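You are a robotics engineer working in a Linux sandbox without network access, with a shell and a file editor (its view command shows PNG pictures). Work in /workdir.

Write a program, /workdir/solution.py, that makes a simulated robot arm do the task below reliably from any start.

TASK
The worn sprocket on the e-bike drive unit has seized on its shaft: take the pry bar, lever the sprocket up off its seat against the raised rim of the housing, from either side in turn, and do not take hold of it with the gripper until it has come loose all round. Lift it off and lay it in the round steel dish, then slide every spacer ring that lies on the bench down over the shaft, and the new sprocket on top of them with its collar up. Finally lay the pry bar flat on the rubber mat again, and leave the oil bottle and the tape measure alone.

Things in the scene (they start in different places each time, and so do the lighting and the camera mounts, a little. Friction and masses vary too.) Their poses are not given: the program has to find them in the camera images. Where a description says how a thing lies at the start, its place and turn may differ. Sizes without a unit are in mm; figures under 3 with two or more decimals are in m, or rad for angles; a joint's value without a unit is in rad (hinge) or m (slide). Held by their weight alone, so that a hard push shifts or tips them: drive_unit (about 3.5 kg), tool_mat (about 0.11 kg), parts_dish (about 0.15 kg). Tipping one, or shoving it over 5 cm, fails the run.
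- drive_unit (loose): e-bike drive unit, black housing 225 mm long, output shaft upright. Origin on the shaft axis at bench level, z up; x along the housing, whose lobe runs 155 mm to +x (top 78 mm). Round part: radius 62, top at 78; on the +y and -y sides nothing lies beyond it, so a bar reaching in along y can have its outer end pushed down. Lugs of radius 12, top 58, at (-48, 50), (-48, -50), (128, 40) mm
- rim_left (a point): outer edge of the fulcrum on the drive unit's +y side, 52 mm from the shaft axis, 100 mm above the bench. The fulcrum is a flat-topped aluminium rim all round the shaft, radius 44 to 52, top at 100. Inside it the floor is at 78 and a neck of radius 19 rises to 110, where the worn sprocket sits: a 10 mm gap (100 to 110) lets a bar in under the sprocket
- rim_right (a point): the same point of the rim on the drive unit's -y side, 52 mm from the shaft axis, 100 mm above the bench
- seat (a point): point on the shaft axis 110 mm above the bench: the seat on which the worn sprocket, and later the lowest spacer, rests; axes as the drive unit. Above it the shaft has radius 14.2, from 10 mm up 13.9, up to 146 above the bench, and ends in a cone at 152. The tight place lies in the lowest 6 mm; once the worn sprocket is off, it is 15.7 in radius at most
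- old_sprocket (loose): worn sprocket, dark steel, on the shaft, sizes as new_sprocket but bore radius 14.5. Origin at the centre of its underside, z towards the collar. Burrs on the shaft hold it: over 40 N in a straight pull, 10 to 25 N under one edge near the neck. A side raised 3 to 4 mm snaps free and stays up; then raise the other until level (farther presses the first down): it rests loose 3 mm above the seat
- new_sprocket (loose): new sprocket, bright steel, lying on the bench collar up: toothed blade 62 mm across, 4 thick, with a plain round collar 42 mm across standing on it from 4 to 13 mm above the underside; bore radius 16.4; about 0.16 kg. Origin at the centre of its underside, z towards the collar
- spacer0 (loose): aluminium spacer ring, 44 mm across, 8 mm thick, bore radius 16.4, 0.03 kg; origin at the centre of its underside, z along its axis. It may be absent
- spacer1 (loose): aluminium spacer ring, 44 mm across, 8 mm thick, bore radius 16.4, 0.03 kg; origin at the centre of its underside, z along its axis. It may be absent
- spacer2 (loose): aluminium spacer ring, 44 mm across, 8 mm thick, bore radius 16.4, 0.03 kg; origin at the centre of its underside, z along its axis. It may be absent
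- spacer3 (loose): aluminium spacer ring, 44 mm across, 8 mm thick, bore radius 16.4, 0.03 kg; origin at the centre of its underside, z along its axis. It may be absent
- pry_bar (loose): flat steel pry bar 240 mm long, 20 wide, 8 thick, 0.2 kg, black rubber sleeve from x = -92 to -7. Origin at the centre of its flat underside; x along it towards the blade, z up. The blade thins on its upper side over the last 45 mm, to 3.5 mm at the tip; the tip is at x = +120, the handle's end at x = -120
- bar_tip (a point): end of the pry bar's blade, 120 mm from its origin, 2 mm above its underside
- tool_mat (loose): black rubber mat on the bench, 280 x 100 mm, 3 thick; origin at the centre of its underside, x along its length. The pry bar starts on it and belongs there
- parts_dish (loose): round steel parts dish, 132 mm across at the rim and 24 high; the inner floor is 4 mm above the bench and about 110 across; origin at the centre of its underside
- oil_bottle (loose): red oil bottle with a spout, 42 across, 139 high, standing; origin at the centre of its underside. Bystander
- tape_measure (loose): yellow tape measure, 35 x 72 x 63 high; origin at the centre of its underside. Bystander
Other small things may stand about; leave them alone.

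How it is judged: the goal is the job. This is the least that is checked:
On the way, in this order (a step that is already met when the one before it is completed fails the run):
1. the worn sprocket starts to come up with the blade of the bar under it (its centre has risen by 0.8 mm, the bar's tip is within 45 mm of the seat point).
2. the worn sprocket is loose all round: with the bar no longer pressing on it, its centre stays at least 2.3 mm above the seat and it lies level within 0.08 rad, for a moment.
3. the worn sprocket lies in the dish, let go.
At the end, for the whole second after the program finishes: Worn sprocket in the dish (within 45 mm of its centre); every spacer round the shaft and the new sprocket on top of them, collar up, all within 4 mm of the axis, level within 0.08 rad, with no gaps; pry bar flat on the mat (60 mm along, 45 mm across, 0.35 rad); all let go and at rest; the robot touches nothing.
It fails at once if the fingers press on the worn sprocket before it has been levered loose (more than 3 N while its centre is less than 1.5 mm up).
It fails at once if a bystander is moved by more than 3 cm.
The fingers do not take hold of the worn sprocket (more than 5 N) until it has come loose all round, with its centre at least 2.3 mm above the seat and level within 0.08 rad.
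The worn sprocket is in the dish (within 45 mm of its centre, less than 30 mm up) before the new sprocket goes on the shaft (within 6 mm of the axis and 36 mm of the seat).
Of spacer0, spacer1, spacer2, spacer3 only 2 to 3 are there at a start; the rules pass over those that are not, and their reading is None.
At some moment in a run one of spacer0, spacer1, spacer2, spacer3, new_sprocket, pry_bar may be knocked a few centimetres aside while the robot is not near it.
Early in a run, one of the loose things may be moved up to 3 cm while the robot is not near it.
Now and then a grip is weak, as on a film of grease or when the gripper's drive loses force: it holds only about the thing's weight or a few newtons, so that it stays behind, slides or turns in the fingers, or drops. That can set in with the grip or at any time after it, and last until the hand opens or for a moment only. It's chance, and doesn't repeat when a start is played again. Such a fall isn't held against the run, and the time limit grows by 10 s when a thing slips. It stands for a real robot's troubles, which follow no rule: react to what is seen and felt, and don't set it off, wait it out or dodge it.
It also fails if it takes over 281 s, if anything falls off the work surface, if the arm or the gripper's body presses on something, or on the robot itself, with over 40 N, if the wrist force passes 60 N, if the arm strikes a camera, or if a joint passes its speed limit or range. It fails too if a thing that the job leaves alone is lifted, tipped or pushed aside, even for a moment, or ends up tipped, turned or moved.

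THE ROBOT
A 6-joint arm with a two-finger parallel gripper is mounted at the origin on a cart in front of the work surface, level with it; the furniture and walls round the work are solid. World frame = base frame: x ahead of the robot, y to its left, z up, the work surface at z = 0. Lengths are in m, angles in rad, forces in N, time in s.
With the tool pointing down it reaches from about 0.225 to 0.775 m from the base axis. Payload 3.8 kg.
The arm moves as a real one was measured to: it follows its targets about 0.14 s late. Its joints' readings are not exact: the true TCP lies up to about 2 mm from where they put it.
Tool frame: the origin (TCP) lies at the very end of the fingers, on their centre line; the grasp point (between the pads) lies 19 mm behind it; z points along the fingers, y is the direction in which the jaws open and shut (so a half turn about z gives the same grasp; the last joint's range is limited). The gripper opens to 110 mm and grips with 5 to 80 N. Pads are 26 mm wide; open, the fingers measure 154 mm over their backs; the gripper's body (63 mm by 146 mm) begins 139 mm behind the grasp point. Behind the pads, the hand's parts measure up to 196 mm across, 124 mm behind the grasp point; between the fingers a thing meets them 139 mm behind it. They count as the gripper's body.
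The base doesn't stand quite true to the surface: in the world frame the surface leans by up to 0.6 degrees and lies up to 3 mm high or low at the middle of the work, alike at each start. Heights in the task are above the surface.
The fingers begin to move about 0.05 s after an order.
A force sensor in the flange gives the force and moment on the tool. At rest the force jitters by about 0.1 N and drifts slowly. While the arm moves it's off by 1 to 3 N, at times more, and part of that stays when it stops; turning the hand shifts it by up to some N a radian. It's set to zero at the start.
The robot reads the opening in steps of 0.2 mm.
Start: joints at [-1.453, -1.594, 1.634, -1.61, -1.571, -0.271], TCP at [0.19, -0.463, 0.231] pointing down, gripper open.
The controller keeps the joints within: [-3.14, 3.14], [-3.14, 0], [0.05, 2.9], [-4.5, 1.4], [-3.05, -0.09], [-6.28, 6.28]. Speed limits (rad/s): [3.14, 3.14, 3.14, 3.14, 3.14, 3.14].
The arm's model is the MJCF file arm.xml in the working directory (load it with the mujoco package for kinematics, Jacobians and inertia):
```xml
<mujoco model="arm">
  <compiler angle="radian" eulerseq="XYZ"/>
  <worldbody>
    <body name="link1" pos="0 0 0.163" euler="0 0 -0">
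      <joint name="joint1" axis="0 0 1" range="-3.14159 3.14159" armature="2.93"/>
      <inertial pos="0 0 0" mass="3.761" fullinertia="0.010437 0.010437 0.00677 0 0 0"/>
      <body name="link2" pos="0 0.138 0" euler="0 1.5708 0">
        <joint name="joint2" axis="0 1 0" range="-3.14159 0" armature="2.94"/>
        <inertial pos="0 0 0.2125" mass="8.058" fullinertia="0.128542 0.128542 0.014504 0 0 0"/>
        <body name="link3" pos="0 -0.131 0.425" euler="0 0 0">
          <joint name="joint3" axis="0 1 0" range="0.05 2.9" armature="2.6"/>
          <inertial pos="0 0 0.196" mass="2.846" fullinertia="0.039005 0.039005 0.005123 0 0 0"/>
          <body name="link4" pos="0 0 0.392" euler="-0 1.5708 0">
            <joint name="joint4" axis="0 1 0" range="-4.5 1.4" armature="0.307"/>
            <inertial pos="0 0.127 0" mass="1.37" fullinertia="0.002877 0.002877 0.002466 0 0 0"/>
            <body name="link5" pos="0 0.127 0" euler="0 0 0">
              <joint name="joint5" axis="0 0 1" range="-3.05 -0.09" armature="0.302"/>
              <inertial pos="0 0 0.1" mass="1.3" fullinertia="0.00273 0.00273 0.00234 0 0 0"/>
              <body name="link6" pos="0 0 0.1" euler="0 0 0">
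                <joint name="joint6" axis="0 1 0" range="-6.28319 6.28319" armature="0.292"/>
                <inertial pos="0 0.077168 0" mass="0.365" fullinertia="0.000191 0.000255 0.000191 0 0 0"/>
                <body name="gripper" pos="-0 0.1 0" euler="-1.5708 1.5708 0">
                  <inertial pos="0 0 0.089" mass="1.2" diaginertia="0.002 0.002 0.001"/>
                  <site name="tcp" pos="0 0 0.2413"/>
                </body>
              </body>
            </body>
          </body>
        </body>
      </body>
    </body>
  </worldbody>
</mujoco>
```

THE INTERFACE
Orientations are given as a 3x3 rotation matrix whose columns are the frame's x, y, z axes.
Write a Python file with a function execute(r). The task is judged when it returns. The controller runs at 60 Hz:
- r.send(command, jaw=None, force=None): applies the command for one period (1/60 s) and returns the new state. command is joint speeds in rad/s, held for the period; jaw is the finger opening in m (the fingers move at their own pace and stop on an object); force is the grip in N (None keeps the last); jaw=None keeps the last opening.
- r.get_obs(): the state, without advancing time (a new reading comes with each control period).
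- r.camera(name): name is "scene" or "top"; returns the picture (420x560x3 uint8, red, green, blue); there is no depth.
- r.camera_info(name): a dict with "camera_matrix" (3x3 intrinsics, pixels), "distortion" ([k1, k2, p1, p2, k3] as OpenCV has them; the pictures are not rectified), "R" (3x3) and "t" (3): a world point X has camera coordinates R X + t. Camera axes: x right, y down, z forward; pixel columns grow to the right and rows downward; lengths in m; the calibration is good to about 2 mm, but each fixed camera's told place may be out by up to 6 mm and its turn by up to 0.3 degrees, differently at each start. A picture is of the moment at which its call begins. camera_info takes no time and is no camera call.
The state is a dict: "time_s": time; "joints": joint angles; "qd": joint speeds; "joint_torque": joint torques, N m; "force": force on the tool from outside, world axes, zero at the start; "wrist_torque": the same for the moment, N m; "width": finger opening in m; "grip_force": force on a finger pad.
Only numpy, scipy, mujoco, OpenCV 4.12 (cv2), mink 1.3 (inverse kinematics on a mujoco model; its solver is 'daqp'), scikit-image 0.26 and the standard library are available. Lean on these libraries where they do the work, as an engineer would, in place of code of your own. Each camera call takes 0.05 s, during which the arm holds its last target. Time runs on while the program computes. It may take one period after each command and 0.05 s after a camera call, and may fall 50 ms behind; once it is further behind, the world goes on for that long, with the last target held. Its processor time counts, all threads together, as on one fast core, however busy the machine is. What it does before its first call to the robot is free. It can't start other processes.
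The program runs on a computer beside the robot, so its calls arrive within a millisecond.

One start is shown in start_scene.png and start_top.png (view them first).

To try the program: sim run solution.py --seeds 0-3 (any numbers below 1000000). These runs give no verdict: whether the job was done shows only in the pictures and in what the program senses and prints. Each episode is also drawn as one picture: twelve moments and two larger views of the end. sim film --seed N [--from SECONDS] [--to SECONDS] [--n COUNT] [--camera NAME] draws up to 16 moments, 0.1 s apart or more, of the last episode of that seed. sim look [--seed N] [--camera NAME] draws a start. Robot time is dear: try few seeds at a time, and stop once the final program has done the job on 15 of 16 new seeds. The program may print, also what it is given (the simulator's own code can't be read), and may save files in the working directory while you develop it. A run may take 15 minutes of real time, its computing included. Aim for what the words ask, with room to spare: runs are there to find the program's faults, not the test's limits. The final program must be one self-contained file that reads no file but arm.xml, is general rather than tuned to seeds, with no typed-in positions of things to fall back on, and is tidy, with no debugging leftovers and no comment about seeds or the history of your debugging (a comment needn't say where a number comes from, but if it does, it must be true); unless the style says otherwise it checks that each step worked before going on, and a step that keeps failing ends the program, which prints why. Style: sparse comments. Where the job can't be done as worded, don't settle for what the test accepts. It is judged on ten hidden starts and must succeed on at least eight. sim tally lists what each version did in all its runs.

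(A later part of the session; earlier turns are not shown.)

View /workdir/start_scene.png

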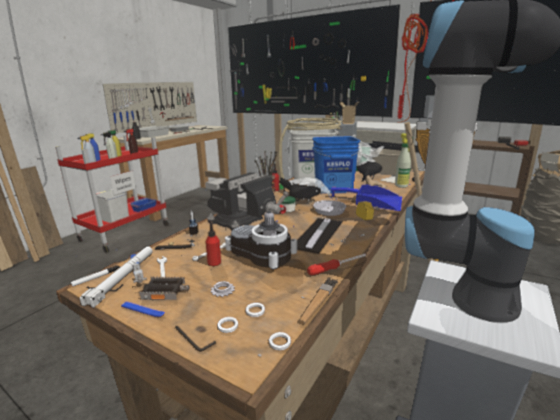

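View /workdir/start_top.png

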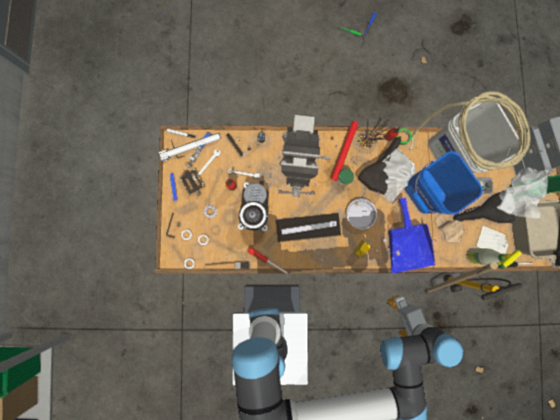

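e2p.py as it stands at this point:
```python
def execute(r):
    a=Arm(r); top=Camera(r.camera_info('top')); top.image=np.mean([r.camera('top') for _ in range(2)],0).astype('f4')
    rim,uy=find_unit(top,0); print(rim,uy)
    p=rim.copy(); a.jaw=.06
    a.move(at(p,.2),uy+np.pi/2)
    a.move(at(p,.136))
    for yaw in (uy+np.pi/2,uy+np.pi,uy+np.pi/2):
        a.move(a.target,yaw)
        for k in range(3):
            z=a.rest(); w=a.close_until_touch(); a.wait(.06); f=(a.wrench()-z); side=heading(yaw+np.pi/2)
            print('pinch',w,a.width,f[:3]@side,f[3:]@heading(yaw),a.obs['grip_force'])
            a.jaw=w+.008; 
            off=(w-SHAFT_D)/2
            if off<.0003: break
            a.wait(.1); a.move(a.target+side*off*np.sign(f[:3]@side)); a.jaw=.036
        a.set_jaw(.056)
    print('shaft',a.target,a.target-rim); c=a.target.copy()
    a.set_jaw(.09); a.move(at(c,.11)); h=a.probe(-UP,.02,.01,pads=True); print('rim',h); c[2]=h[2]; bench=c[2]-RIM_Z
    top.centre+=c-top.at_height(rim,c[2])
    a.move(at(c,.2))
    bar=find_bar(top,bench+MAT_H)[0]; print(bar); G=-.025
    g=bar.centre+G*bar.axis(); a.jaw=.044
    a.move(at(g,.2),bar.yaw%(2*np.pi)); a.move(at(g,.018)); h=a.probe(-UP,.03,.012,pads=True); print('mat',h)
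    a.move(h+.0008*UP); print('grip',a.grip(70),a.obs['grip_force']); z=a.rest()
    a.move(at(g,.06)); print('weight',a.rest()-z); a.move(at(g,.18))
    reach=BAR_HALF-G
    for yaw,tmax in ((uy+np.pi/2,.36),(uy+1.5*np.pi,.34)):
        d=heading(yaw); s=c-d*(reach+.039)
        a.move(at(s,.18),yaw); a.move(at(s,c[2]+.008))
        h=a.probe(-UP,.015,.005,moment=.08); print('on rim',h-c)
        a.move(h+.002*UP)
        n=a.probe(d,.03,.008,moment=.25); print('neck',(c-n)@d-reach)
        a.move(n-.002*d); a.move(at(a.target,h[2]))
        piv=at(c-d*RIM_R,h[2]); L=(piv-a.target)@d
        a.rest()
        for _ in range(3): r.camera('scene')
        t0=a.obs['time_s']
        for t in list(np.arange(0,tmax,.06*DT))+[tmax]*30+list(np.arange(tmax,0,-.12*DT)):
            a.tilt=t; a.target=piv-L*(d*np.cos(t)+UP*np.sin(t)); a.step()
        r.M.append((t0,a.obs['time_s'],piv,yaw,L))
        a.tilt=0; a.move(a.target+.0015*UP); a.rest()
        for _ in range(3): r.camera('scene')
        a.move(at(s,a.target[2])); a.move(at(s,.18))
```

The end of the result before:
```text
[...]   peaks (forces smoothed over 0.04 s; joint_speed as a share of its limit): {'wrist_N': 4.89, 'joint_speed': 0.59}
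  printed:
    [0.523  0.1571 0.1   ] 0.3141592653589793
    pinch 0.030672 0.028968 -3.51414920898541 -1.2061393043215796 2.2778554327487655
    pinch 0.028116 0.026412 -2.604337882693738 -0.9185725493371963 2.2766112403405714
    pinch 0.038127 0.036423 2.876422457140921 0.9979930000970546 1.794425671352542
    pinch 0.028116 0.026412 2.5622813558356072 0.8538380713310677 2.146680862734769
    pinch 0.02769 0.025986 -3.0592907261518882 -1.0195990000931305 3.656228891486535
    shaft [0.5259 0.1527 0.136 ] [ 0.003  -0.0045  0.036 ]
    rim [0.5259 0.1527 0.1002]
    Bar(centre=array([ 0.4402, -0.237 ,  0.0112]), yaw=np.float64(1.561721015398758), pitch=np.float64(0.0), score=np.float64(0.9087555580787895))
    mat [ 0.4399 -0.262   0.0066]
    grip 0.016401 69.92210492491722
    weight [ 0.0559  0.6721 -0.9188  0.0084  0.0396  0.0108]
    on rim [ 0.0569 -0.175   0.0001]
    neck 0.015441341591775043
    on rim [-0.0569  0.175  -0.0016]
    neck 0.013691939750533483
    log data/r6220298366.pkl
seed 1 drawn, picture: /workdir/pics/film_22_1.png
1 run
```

```bash
cd /workdir; cat > pl.py <<'E'
import pickle,sys,numpy as np,cv2,mujoco
m=mujoco.MjModel.from_xml_path('arm.xml'); dd=mujoco.MjData(m)
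def fk(q):
    dd.qpos[:]=q; mujoco.mj_kinematics(m,dd); return dd.site_xpos[0].copy(),dd.site_xmat[0].reshape(3,3).copy()
def load(f):
    D=pickle.load(open(f,'rb')); L=D['L']; F=[fk(q) for q in L[:,1:7]]
    D['t']=L[:,0]; D['p']=np.array([f[0] for f in F]); D['R']=np.array([f[1] for f in F]); D['f']=L[:,7:10]; D['m']=L[:,10:13]; D['w']=L[:,13]; D['g']=L[:,14]; return D
def plot(x,ys,title='',W=800,H=240):
    im=np.full((H,W,3),255,'u1'); ys=[np.asarray(y) for y in ys]; lo=min(y.min() for y in ys); hi=max(y.max() for y in ys)+1e-9; x0,x1=x.min(),x.max()
    X=lambda v:55+(v-x0)/(x1-x0)*(W-65); Y=lambda v:H-20-(v-lo)/(hi-lo)*(H-40)
    def ticks(a,b):
        s=10**np.floor(np.log10((b-a)/4)); s*= 5 if (b-a)/s>25 else 2 if (b-a)/s>10 else 1; return np.arange(np.ceil(a/s)*s,b,s)
    for v in ticks(lo,hi): cv2.line(im,(55,int(Y(v))),(W,int(Y(v))),(220,)*3); cv2.putText(im,'%.4g'%round(v,8),(0,int(Y(v))+4),0,.4,(0,0,0))
    for v in ticks(x0,x1): cv2.line(im,(int(X(v)),0),(int(X(v)),H-20),(220,)*3); cv2.putText(im,'%.4g'%round(v,8),(int(X(v))-10,H-5),0,.4,(0,0,0))
    for y,c in zip(ys,[(0,0,220),(0,150,0),(220,0,0),(0,0,0),(200,0,200)]): cv2.polylines(im,[np.c_[X(x),Y(y)].astype('i4')],False,c,1,cv2.LINE_AA)
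    cv2.putText(im,title,(60,14),0,.5,(0,0,0)); return im
E
cat > a2.py <<'E'
from pl import *
D=load(sys.argv[1]); cols=[]
for t0,t1,piv,yaw,Lv in D['M']:
    k=(D['t']>=t0)&(D['t']<=t1); t=D['t'][k]; R=D['R'][k]; p=D['p'][k]; f=D['f'][k]; M=D['m'][k]; f=f-f[:5].mean(0); M=M-M[:5].mean(0)
    d=np.array([np.cos(yaw),np.sin(yaw),0]); ax=np.cross(d,[0,0,1]); th=np.arcsin(R[:,2,0])
    fl=p-.2413*R[:,:,2]; Mp=(M+np.cross(fl-piv,f))@ax; Mt=(M+np.cross(fl-p,f))@ax
    cols.append(np.vstack([plot(t,[th],'tilt'),plot(t,[f@d,f@ax,f[:,2]],'F along, side, z'),plot(t,[M@ax,Mp,Mt],'M flange, pivot, tcp'),plot(t,[D['g'][k]],'grip'),plot(t,[D['w'][k]*1e3],'w')]))
cv2.imwrite('data/t.png',np.hstack(cols))
I=[i for t,n,i in D['I'] if n=='scene']; info=D['info']['scene']; c=np.r_[.5259,.1527,.11]; x=info['R']@c+info['t']; u,v=(info['camera_matrix']@x/x[2])[:2].astype(int)
cv2.imwrite('data/u.png',np.hstack([cv2.resize(np.mean(I[j:j+3],0).astype('u1')[v-28:v+22,u-28:u+28],None,fx=8,fy=8,interpolation=cv2.INTER_CUBIC) for j in range(0,len(I),3)])[...,::-1])
E
python a2.py data/r6220298366.pkl
```

View /workdir/data/t.png

View /workdir/data/u.png

View /workdir/pics/film_22_1.png

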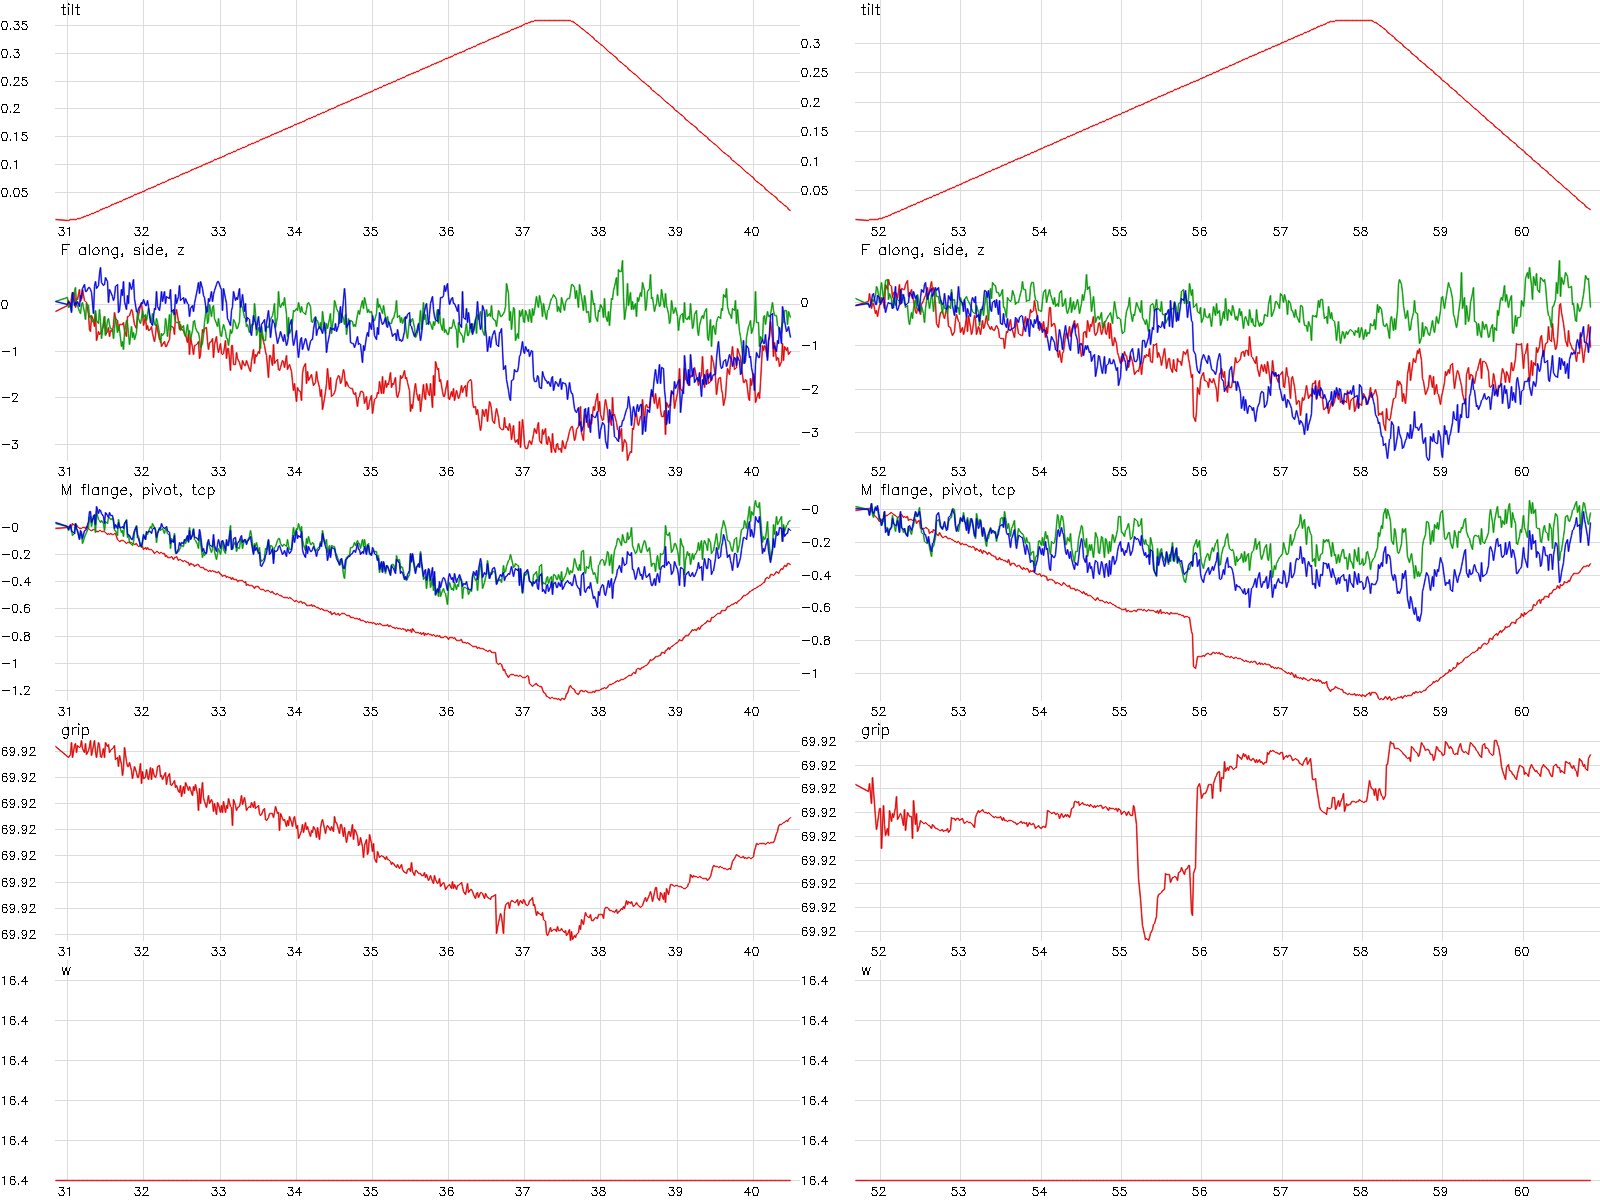

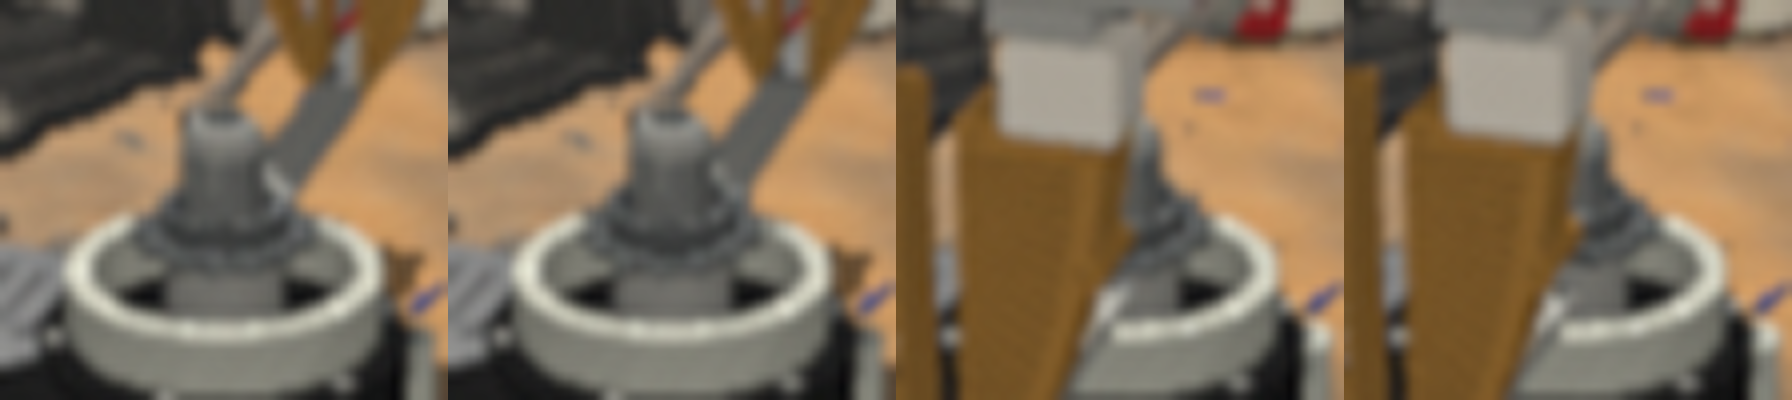

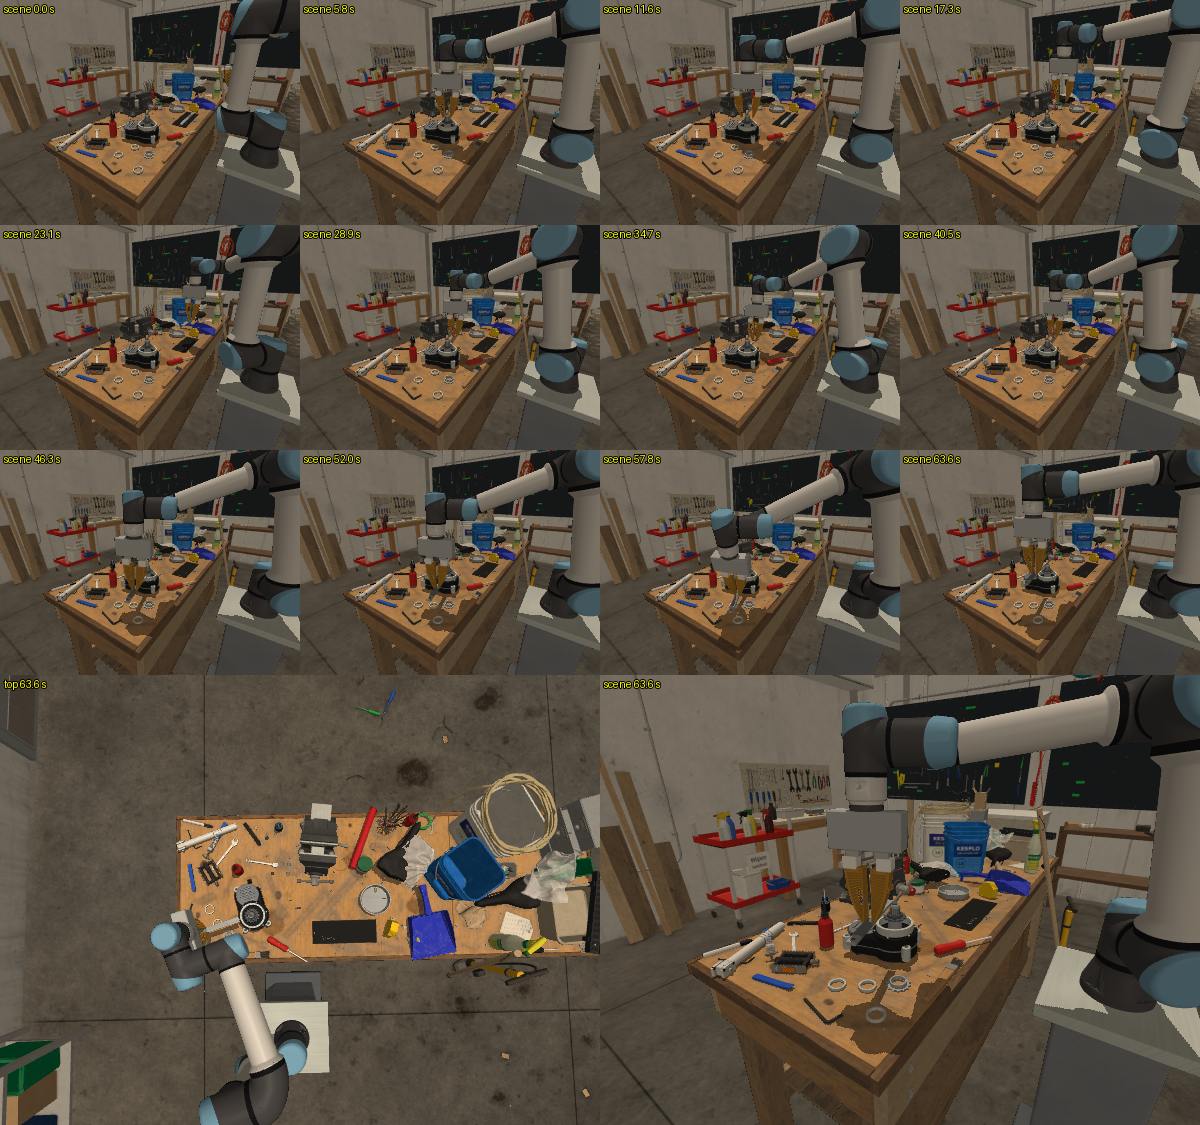

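```bash
cd /workdir; cat > a2.py <<'E'
from pl import *
from scipy.ndimage import uniform_filter1d as U
D=load(sys.argv[1]); cols=[]
for t0,t1,piv,yaw,Lv in D['M']:
    k=(D['t']>=t0)&(D['t']<=t1); t=D['t'][k]; R=D['R'][k]; p=D['p'][k]; f=D['f'][k]; M=D['m'][k]
    d=np.array([np.cos(yaw),np.sin(yaw),0]); ax=np.cross(d,[0,0,1]); th=np.arcsin(R[:,2,0])
    up=np.arange(len(t))<np.argmax(th); b=up&(th>.02)&(th<.15)
    def det(y):
        A=np.c_[np.sin(th),0*th+1]; c=np.linalg.lstsq(A[b],y[b],rcond=None)[0]; print(c); return y-A@c
    cols.append(np.vstack([plot(th,[det(M@ax)],'M',H=400),plot(th,[det(M@d),det(M[:,2])],'M other'),plot(th,[U(f@d,9),U(f[:,2],9)-f[0,2]+f[0]@d],'F along, z',H=300)]))
cv2.imwrite('data/t.png',np.hstack(cols))
E
python a2.py data/r6220298366.pkl
```

View /workdir/data/t.png

```text
[-3.31902104  0.22938362]
[-0.18428677  0.01837168]
[-0.07800578  0.01248618]
[-3.40302721  0.23215334]
[ 0.219743  -0.0602038]
[-0.06728221 -0.12782915]
```

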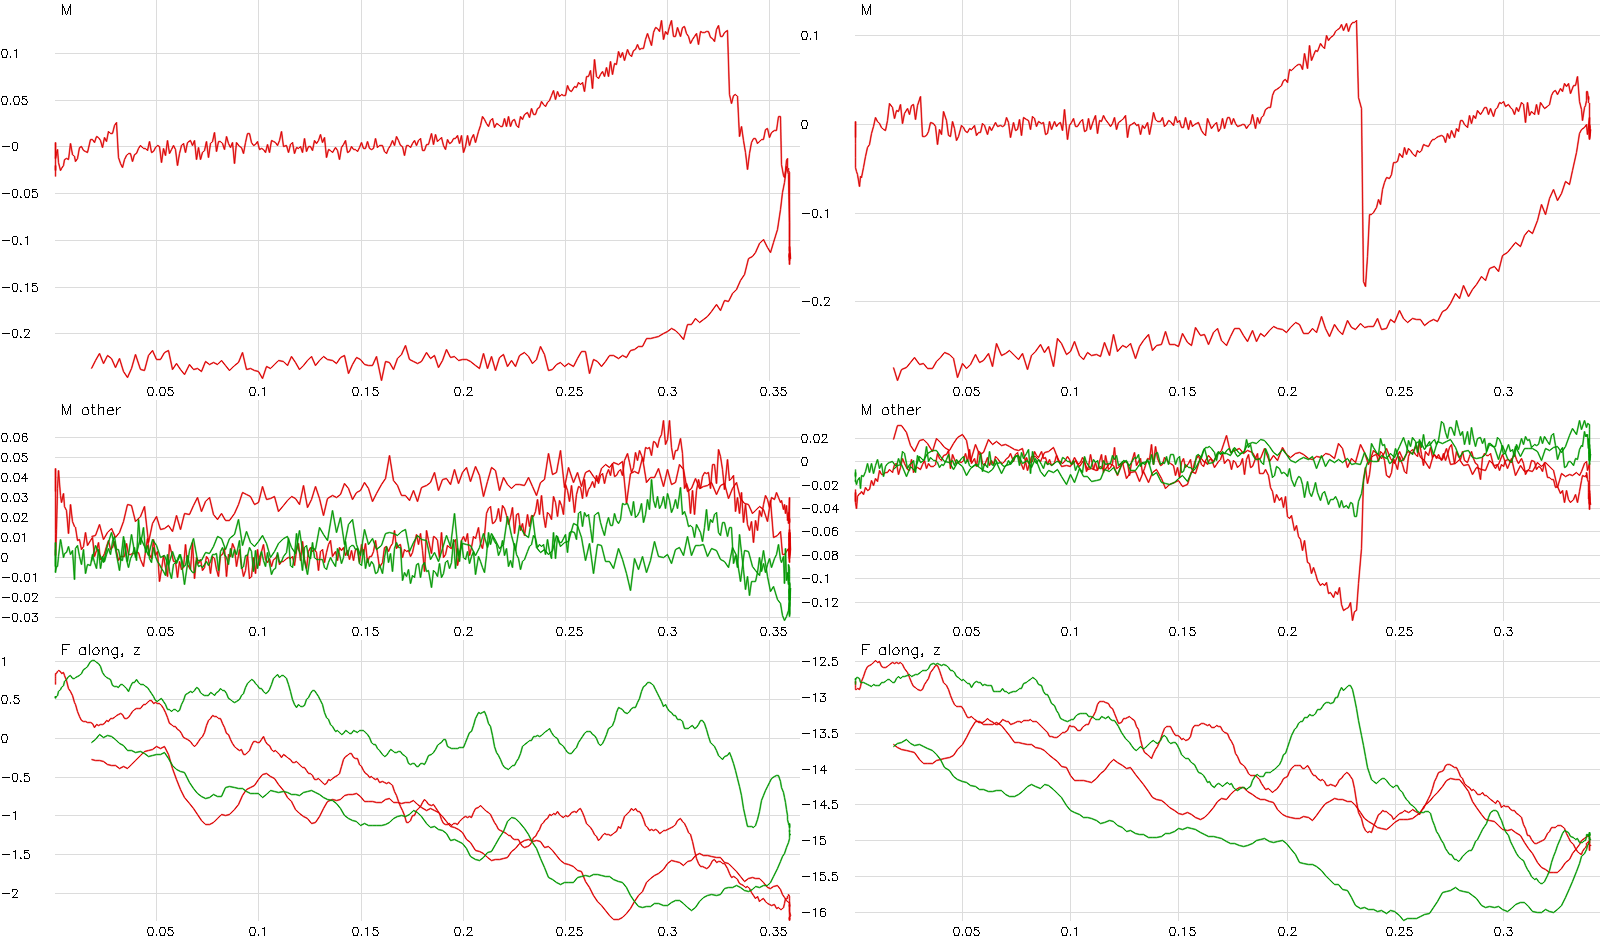

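```bash
cd /workdir; python - <<'E'
s=open('e2p.py').read()
s=s[:s.index("    for yaw,tmax in")]+'''
    def tip(yaw,rad,z,tilt):
        d=heading(yaw); return at(c-d*rad,c[2]+z)-reach*(d*np.cos(tilt)+UP*np.sin(tilt))
    def gauge(yaw):
        T=-.04; out=[]
        for rad,z in ((.048,0),(.0185,.023)):
            a.move(at(a.target,tip(yaw,rad,z+.008,T)[2]),yaw,T) if z else None
            a.move(tip(yaw,rad,z+.008,T),yaw,T); h=a.probe(-UP,.014,.006,moment=.07); out.append(h[2]-tip(yaw,rad,z,T)[2])
            a.move(a.target+.003*UP,yaw,T)
        a.move(tip(yaw,.039,.03,T),yaw,T)
        print('gauge',np.array(out)*1e3,(out[1]-out[0])*1e3)
    reach+=.004
    for yaw,tms in ((uy+np.pi/2,[.36]),(uy+1.5*np.pi,[.27,.31,.34,.38]),(uy+np.pi/2,[])):
        d=heading(yaw); s=c-d*(reach+.039)
        a.move(at(s,.18),yaw); a.move(at(s,c[2]+.02)); gauge(yaw)
        for tmax in tms:
            a.move(at(s,c[2]+.006))
            h=a.probe(-UP,.015,.005,moment=.07)
            a.move(h+.002*UP)
            n=a.probe(d,.03,.01,moment=.25); print(tmax,'on rim',h[2]-c[2],'neck',(c-n)@d-reach)
            a.move(n-.002*d); a.move(at(a.target,h[2]))
            piv=at(c-d*RIM_R,h[2]); L=(piv-a.target)@d
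            a.rest(); t0=a.obs['time_s']
            for t in list(np.arange(0,tmax,.12*DT))+[tmax]*20+list(np.arange(tmax,0,-.3*DT)):
                a.tilt=t; a.target=piv-L*(d*np.cos(t)+UP*np.sin(t)); a.step()
            r.M.append((t0,a.obs['time_s'],piv,yaw,L))
            a.move(a.target+.0015*UP)
            a.move(at(s,a.target[2])); gauge(yaw)
        a.move(at(s,.18))
'''
open('e3p.py','w').write(s)
E
cat p0_head.py p1_vision.py p2_bar.py p3_arm.py e3p.py rec.py > e2.py; sim run e2.py --seeds 1 | tee out.txt; sed -i 's/H=400/H=300,W=380/; s/M other.)/M other'"'"',W=380)/; s/z.,H=300)/z'"'"',H=300,W=380)/' a2.py; python a2.py $(grep -o 'data/r.*pkl' out.txt) >/dev/null
```

View /workdir/data/t.png

```text
seed 1: stopped at 27.68 s: the program stopped with an error, or used up its computing time (27.68 s, 0.08 s of it while the program computed)
  peaks (forces smoothed over 0.04 s; joint_speed as a share of its limit): {'wrist_N': 4.89, 'joint_speed': 0.59}
  printed:
    Traceback (most recent call last):
      File "/workdir/e2.py", line 494, in execute
        try: _ex(R)
             ~~~^^^
      File "/workdir/e2.py", line 465, in execute
        a.move(at(s,.18),yaw); a.move(at(s,c[2]+.02)); gauge(yaw)
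                                                       ~~~~~^^^^^
      File "/workdir/e2.py", line 458, in gauge
        a.move(tip(yaw,rad,z+.008,T),yaw,T); h=a.probe(-UP,.014,.006,moment=.07); out.append(h[2]-tip(yaw,rad,z,T)[2])
                                                                                             ~^^^
    TypeError: 'NoneType' object is not subscriptable
    [0.523  0.1571 0.1   ] 0.3141592653589793
    pinch 0.030672 0.028968 -3.51414920898541 -1.2061393043215796 2.2778554327487655
    pinch 0.028116 0.026412 -2.604337882693738 -0.9185725493371963 2.2766112403405714
    pinch 0.038127 0.036423 2.876422457140921 0.9979930000970546 1.794425671352542
    pinch 0.028116 0.026412 2.5622813558356072 0.8538380713310677 2.146680862734769
    pinch 0.02769 0.025986 -3.0592907261518882 -1.0195990000931305 3.656228891486535
    shaft [0.5259 0.1527 0.136 ] [ 0.003  -0.0045  0.036 ]
    rim [0.5259 0.1527 0.1002]
    Bar(centre=array([ 0.4402, -0.237 ,  0.0112]), yaw=np.float64(1.561721015398758), pitch=np.float64(0.0), score=np.float64(0.9087555580787895))
    mat [ 0.4399 -0.262   0.0066]
    grip 0.016401 69.92207407951355
    weight [ 0.0755  0.7186 -1.0806  0.0052  0.0398  0.0098]
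    log data/r6419316935.pkl
seed 1 drawn, picture: /workdir/pics/film_23_1.png
1 run
Traceback (most recent call last):
  File "/workdir/a2.py", line 11, in <module>
    cv2.imwrite('data/t.png',np.hstack(cols))
                             ~~~~~~~~~^^^^^^
ValueError: need at least one array to concatenate
```

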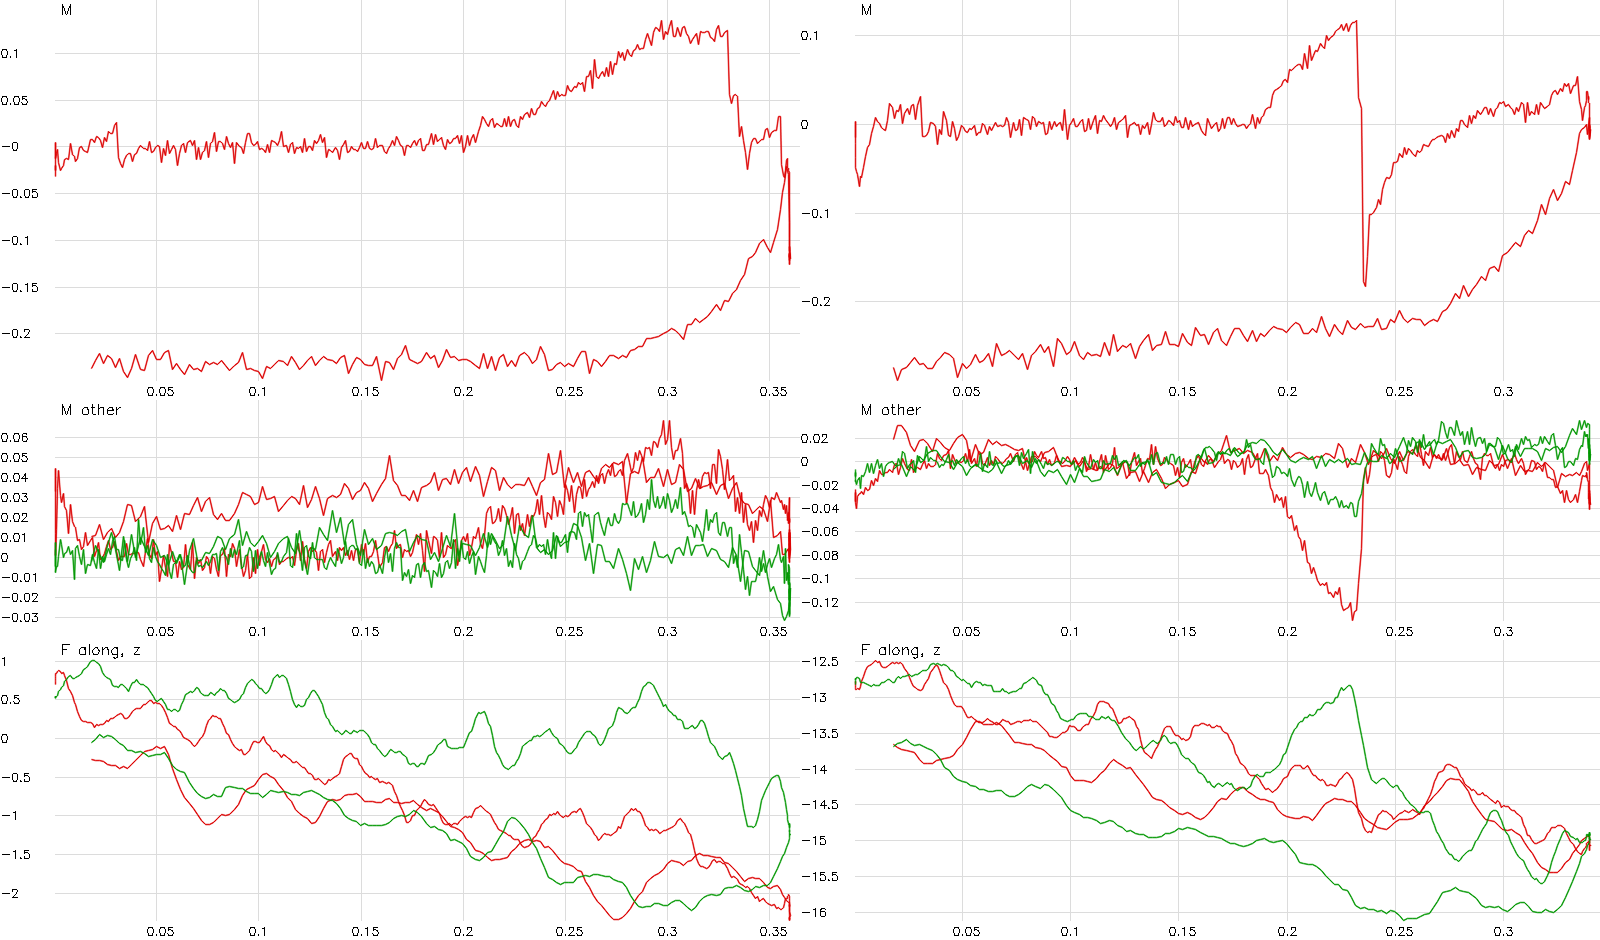

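```bash
cd /workdir; sed -i 's/reach+=.004/reach-=.004/' e3p.py; cat p0_head.py p1_vision.py p2_bar.py p3_arm.py e3p.py rec.py > e2.py; sim run e2.py --seeds 1 | tee out.txt;  python a2.py $(grep -o 'data/r.*pkl' out.txt) >/dev/null
```

View /workdir/data/t.png

```text
seed 1: ran (122.83 s, 0.08 s of it while the program computed)
  peaks (forces smoothed over 0.04 s; joint_speed as a share of its limit): {'wrist_N': 4.89, 'joint_speed': 0.59}
  printed:
    [0.523  0.1571 0.1   ] 0.3141592653589793
    pinch 0.030672 0.028968 -3.51414920898541 -1.2061393043215796 2.2778554327487655
    pinch 0.028116 0.026412 -2.604337882693738 -0.9185725493371963 2.2766112403405714
    pinch 0.038127 0.036423 2.876422457140921 0.9979930000970546 1.794425671352542
    pinch 0.028116 0.026412 2.5622813558356072 0.8538380713310677 2.146680862734769
    pinch 0.02769 0.025986 -3.0592907261518882 -1.0195990000931305 3.656228891486535
    shaft [0.5259 0.1527 0.136 ] [ 0.003  -0.0045  0.036 ]
    rim [0.5259 0.1527 0.1002]
    Bar(centre=array([ 0.4402, -0.237 ,  0.0112]), yaw=np.float64(1.561721015398758), pitch=np.float64(0.0), score=np.float64(0.9087555580787895))
    mat [ 0.4399 -0.262   0.0066]
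    grip 0.016401 69.92207407951355
    weight [ 0.0755  0.7186 -1.0806  0.0052  0.0398  0.0098]
    gauge [-0.2007 -0.4952] -0.2944998683165334
    0.36 on rim 0.0005508160493163661 neck 0.01937385567573266
    gauge [0.6674 2.4267] 1.7593145716801872
    gauge [-0.8982 -4.855 ] -3.956791604541987
    0.27 on rim -0.000600356829346893 neck 0.017583986663466278
    gauge [-0.1289  1.3309] 1.459733099585525
    0.31 on rim -0.0009182331045292647 neck 0.017670219951560512
    gauge [-0.806   1.3309] 2.136868576106954
    0.34 on rim -0.0006781038967730579 neck 0.017584053804157618
    gauge [-0.0288  1.7149] 1.7437149292006682
    0.38 on rim -0.0011627286462389808 neck 0.017676917190796143
    gauge [-0.7994  0.9479] 1.7472784402444985
    gauge [-0.2076  2.508 ] 2.7155842702785704
    log data/r6910949586.pkl
seed 1 drawn, picture: /workdir/pics/film_24_1.png
1 run
```

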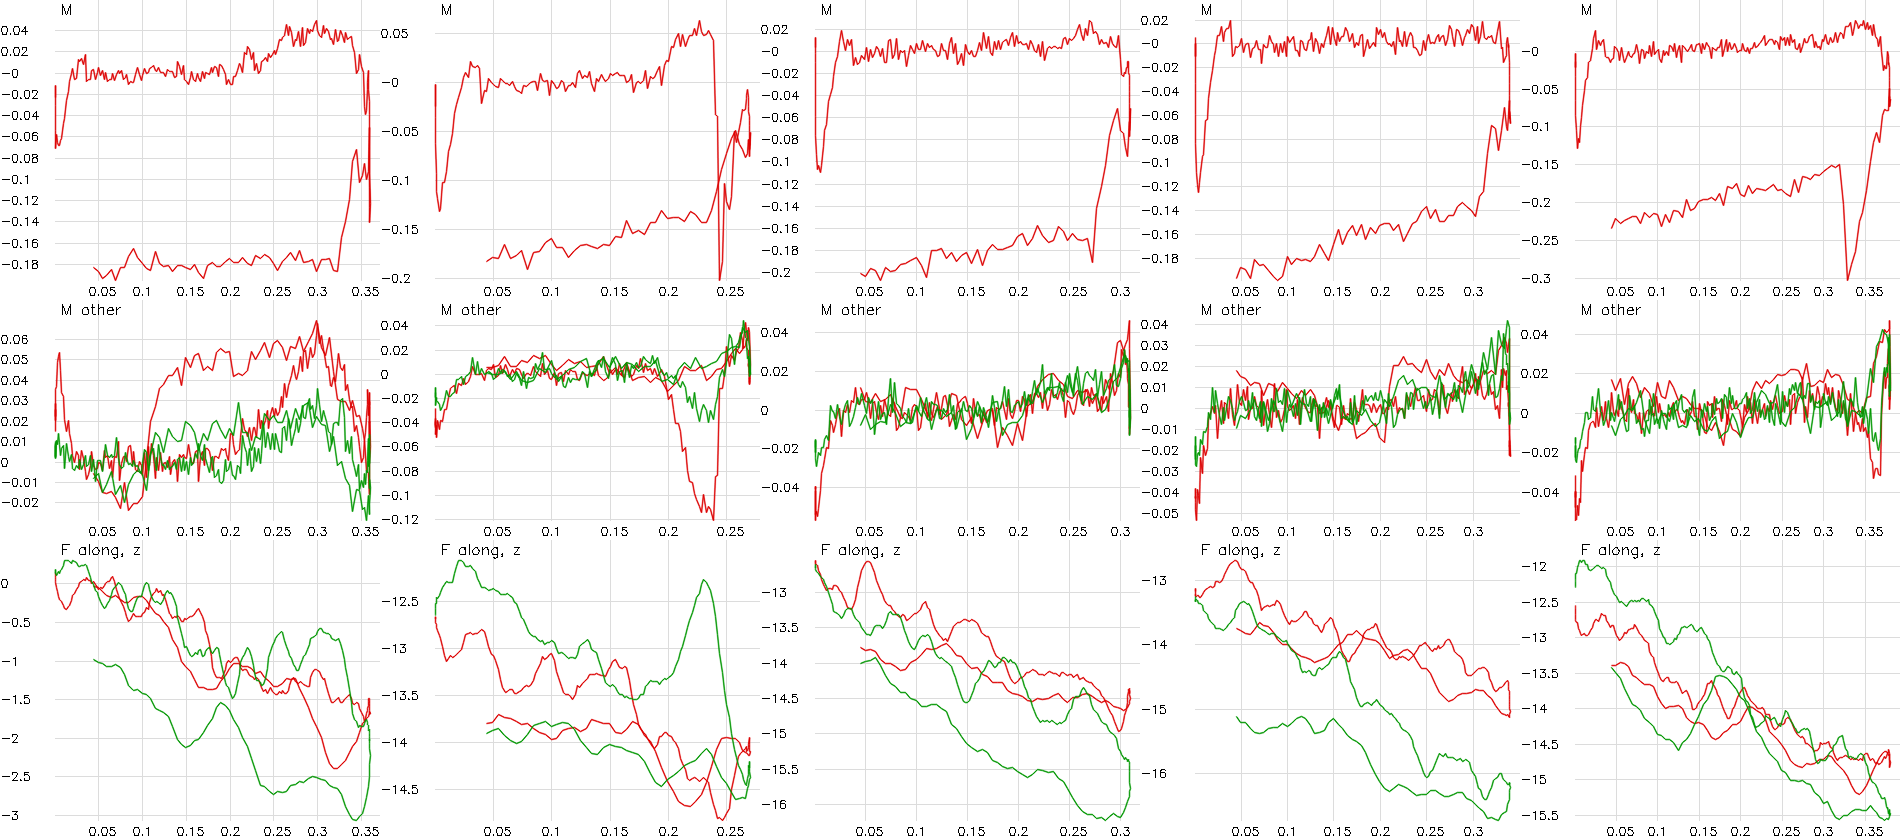

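```bash
cd /workdir; cat > a3.py <<'E'
from pl import *
from scipy import ndimage as N
D=load(sys.argv[1]); t=D['t']; vz=np.gradient(N.uniform_filter1d(D['p'][:,2],9),t); th=np.arcsin(D['R'][:,2,0])
lab,n=N.label((vz<-.002)&(vz>-.009)&(abs(th+.04)<.004)); ims=[]
for i in range(1,n+1):
    k=np.where(lab==i)[0]
    if len(k)<25: continue
    k=np.arange(k[0]-10,k[-1]+25); R=D['R'][k[0]]; M=D['m'][k]@R; M-=M[:8].mean(0)
    ims.append(plot(D['p'][k,2]*1e3,[-M[:,1],M[:,0],M[:,2]],'t=%.1f'%t[k[0]],W=450,H=250))
ims+=[0*ims[0]]*(-len(ims)%4)
cv2.imwrite('data/t.png',np.vstack([np.hstack(ims[i:i+4]) for i in range(0,len(ims),4)]))
E
python a3.py data/r6910949586.pkl
```

View /workdir/data/t.png

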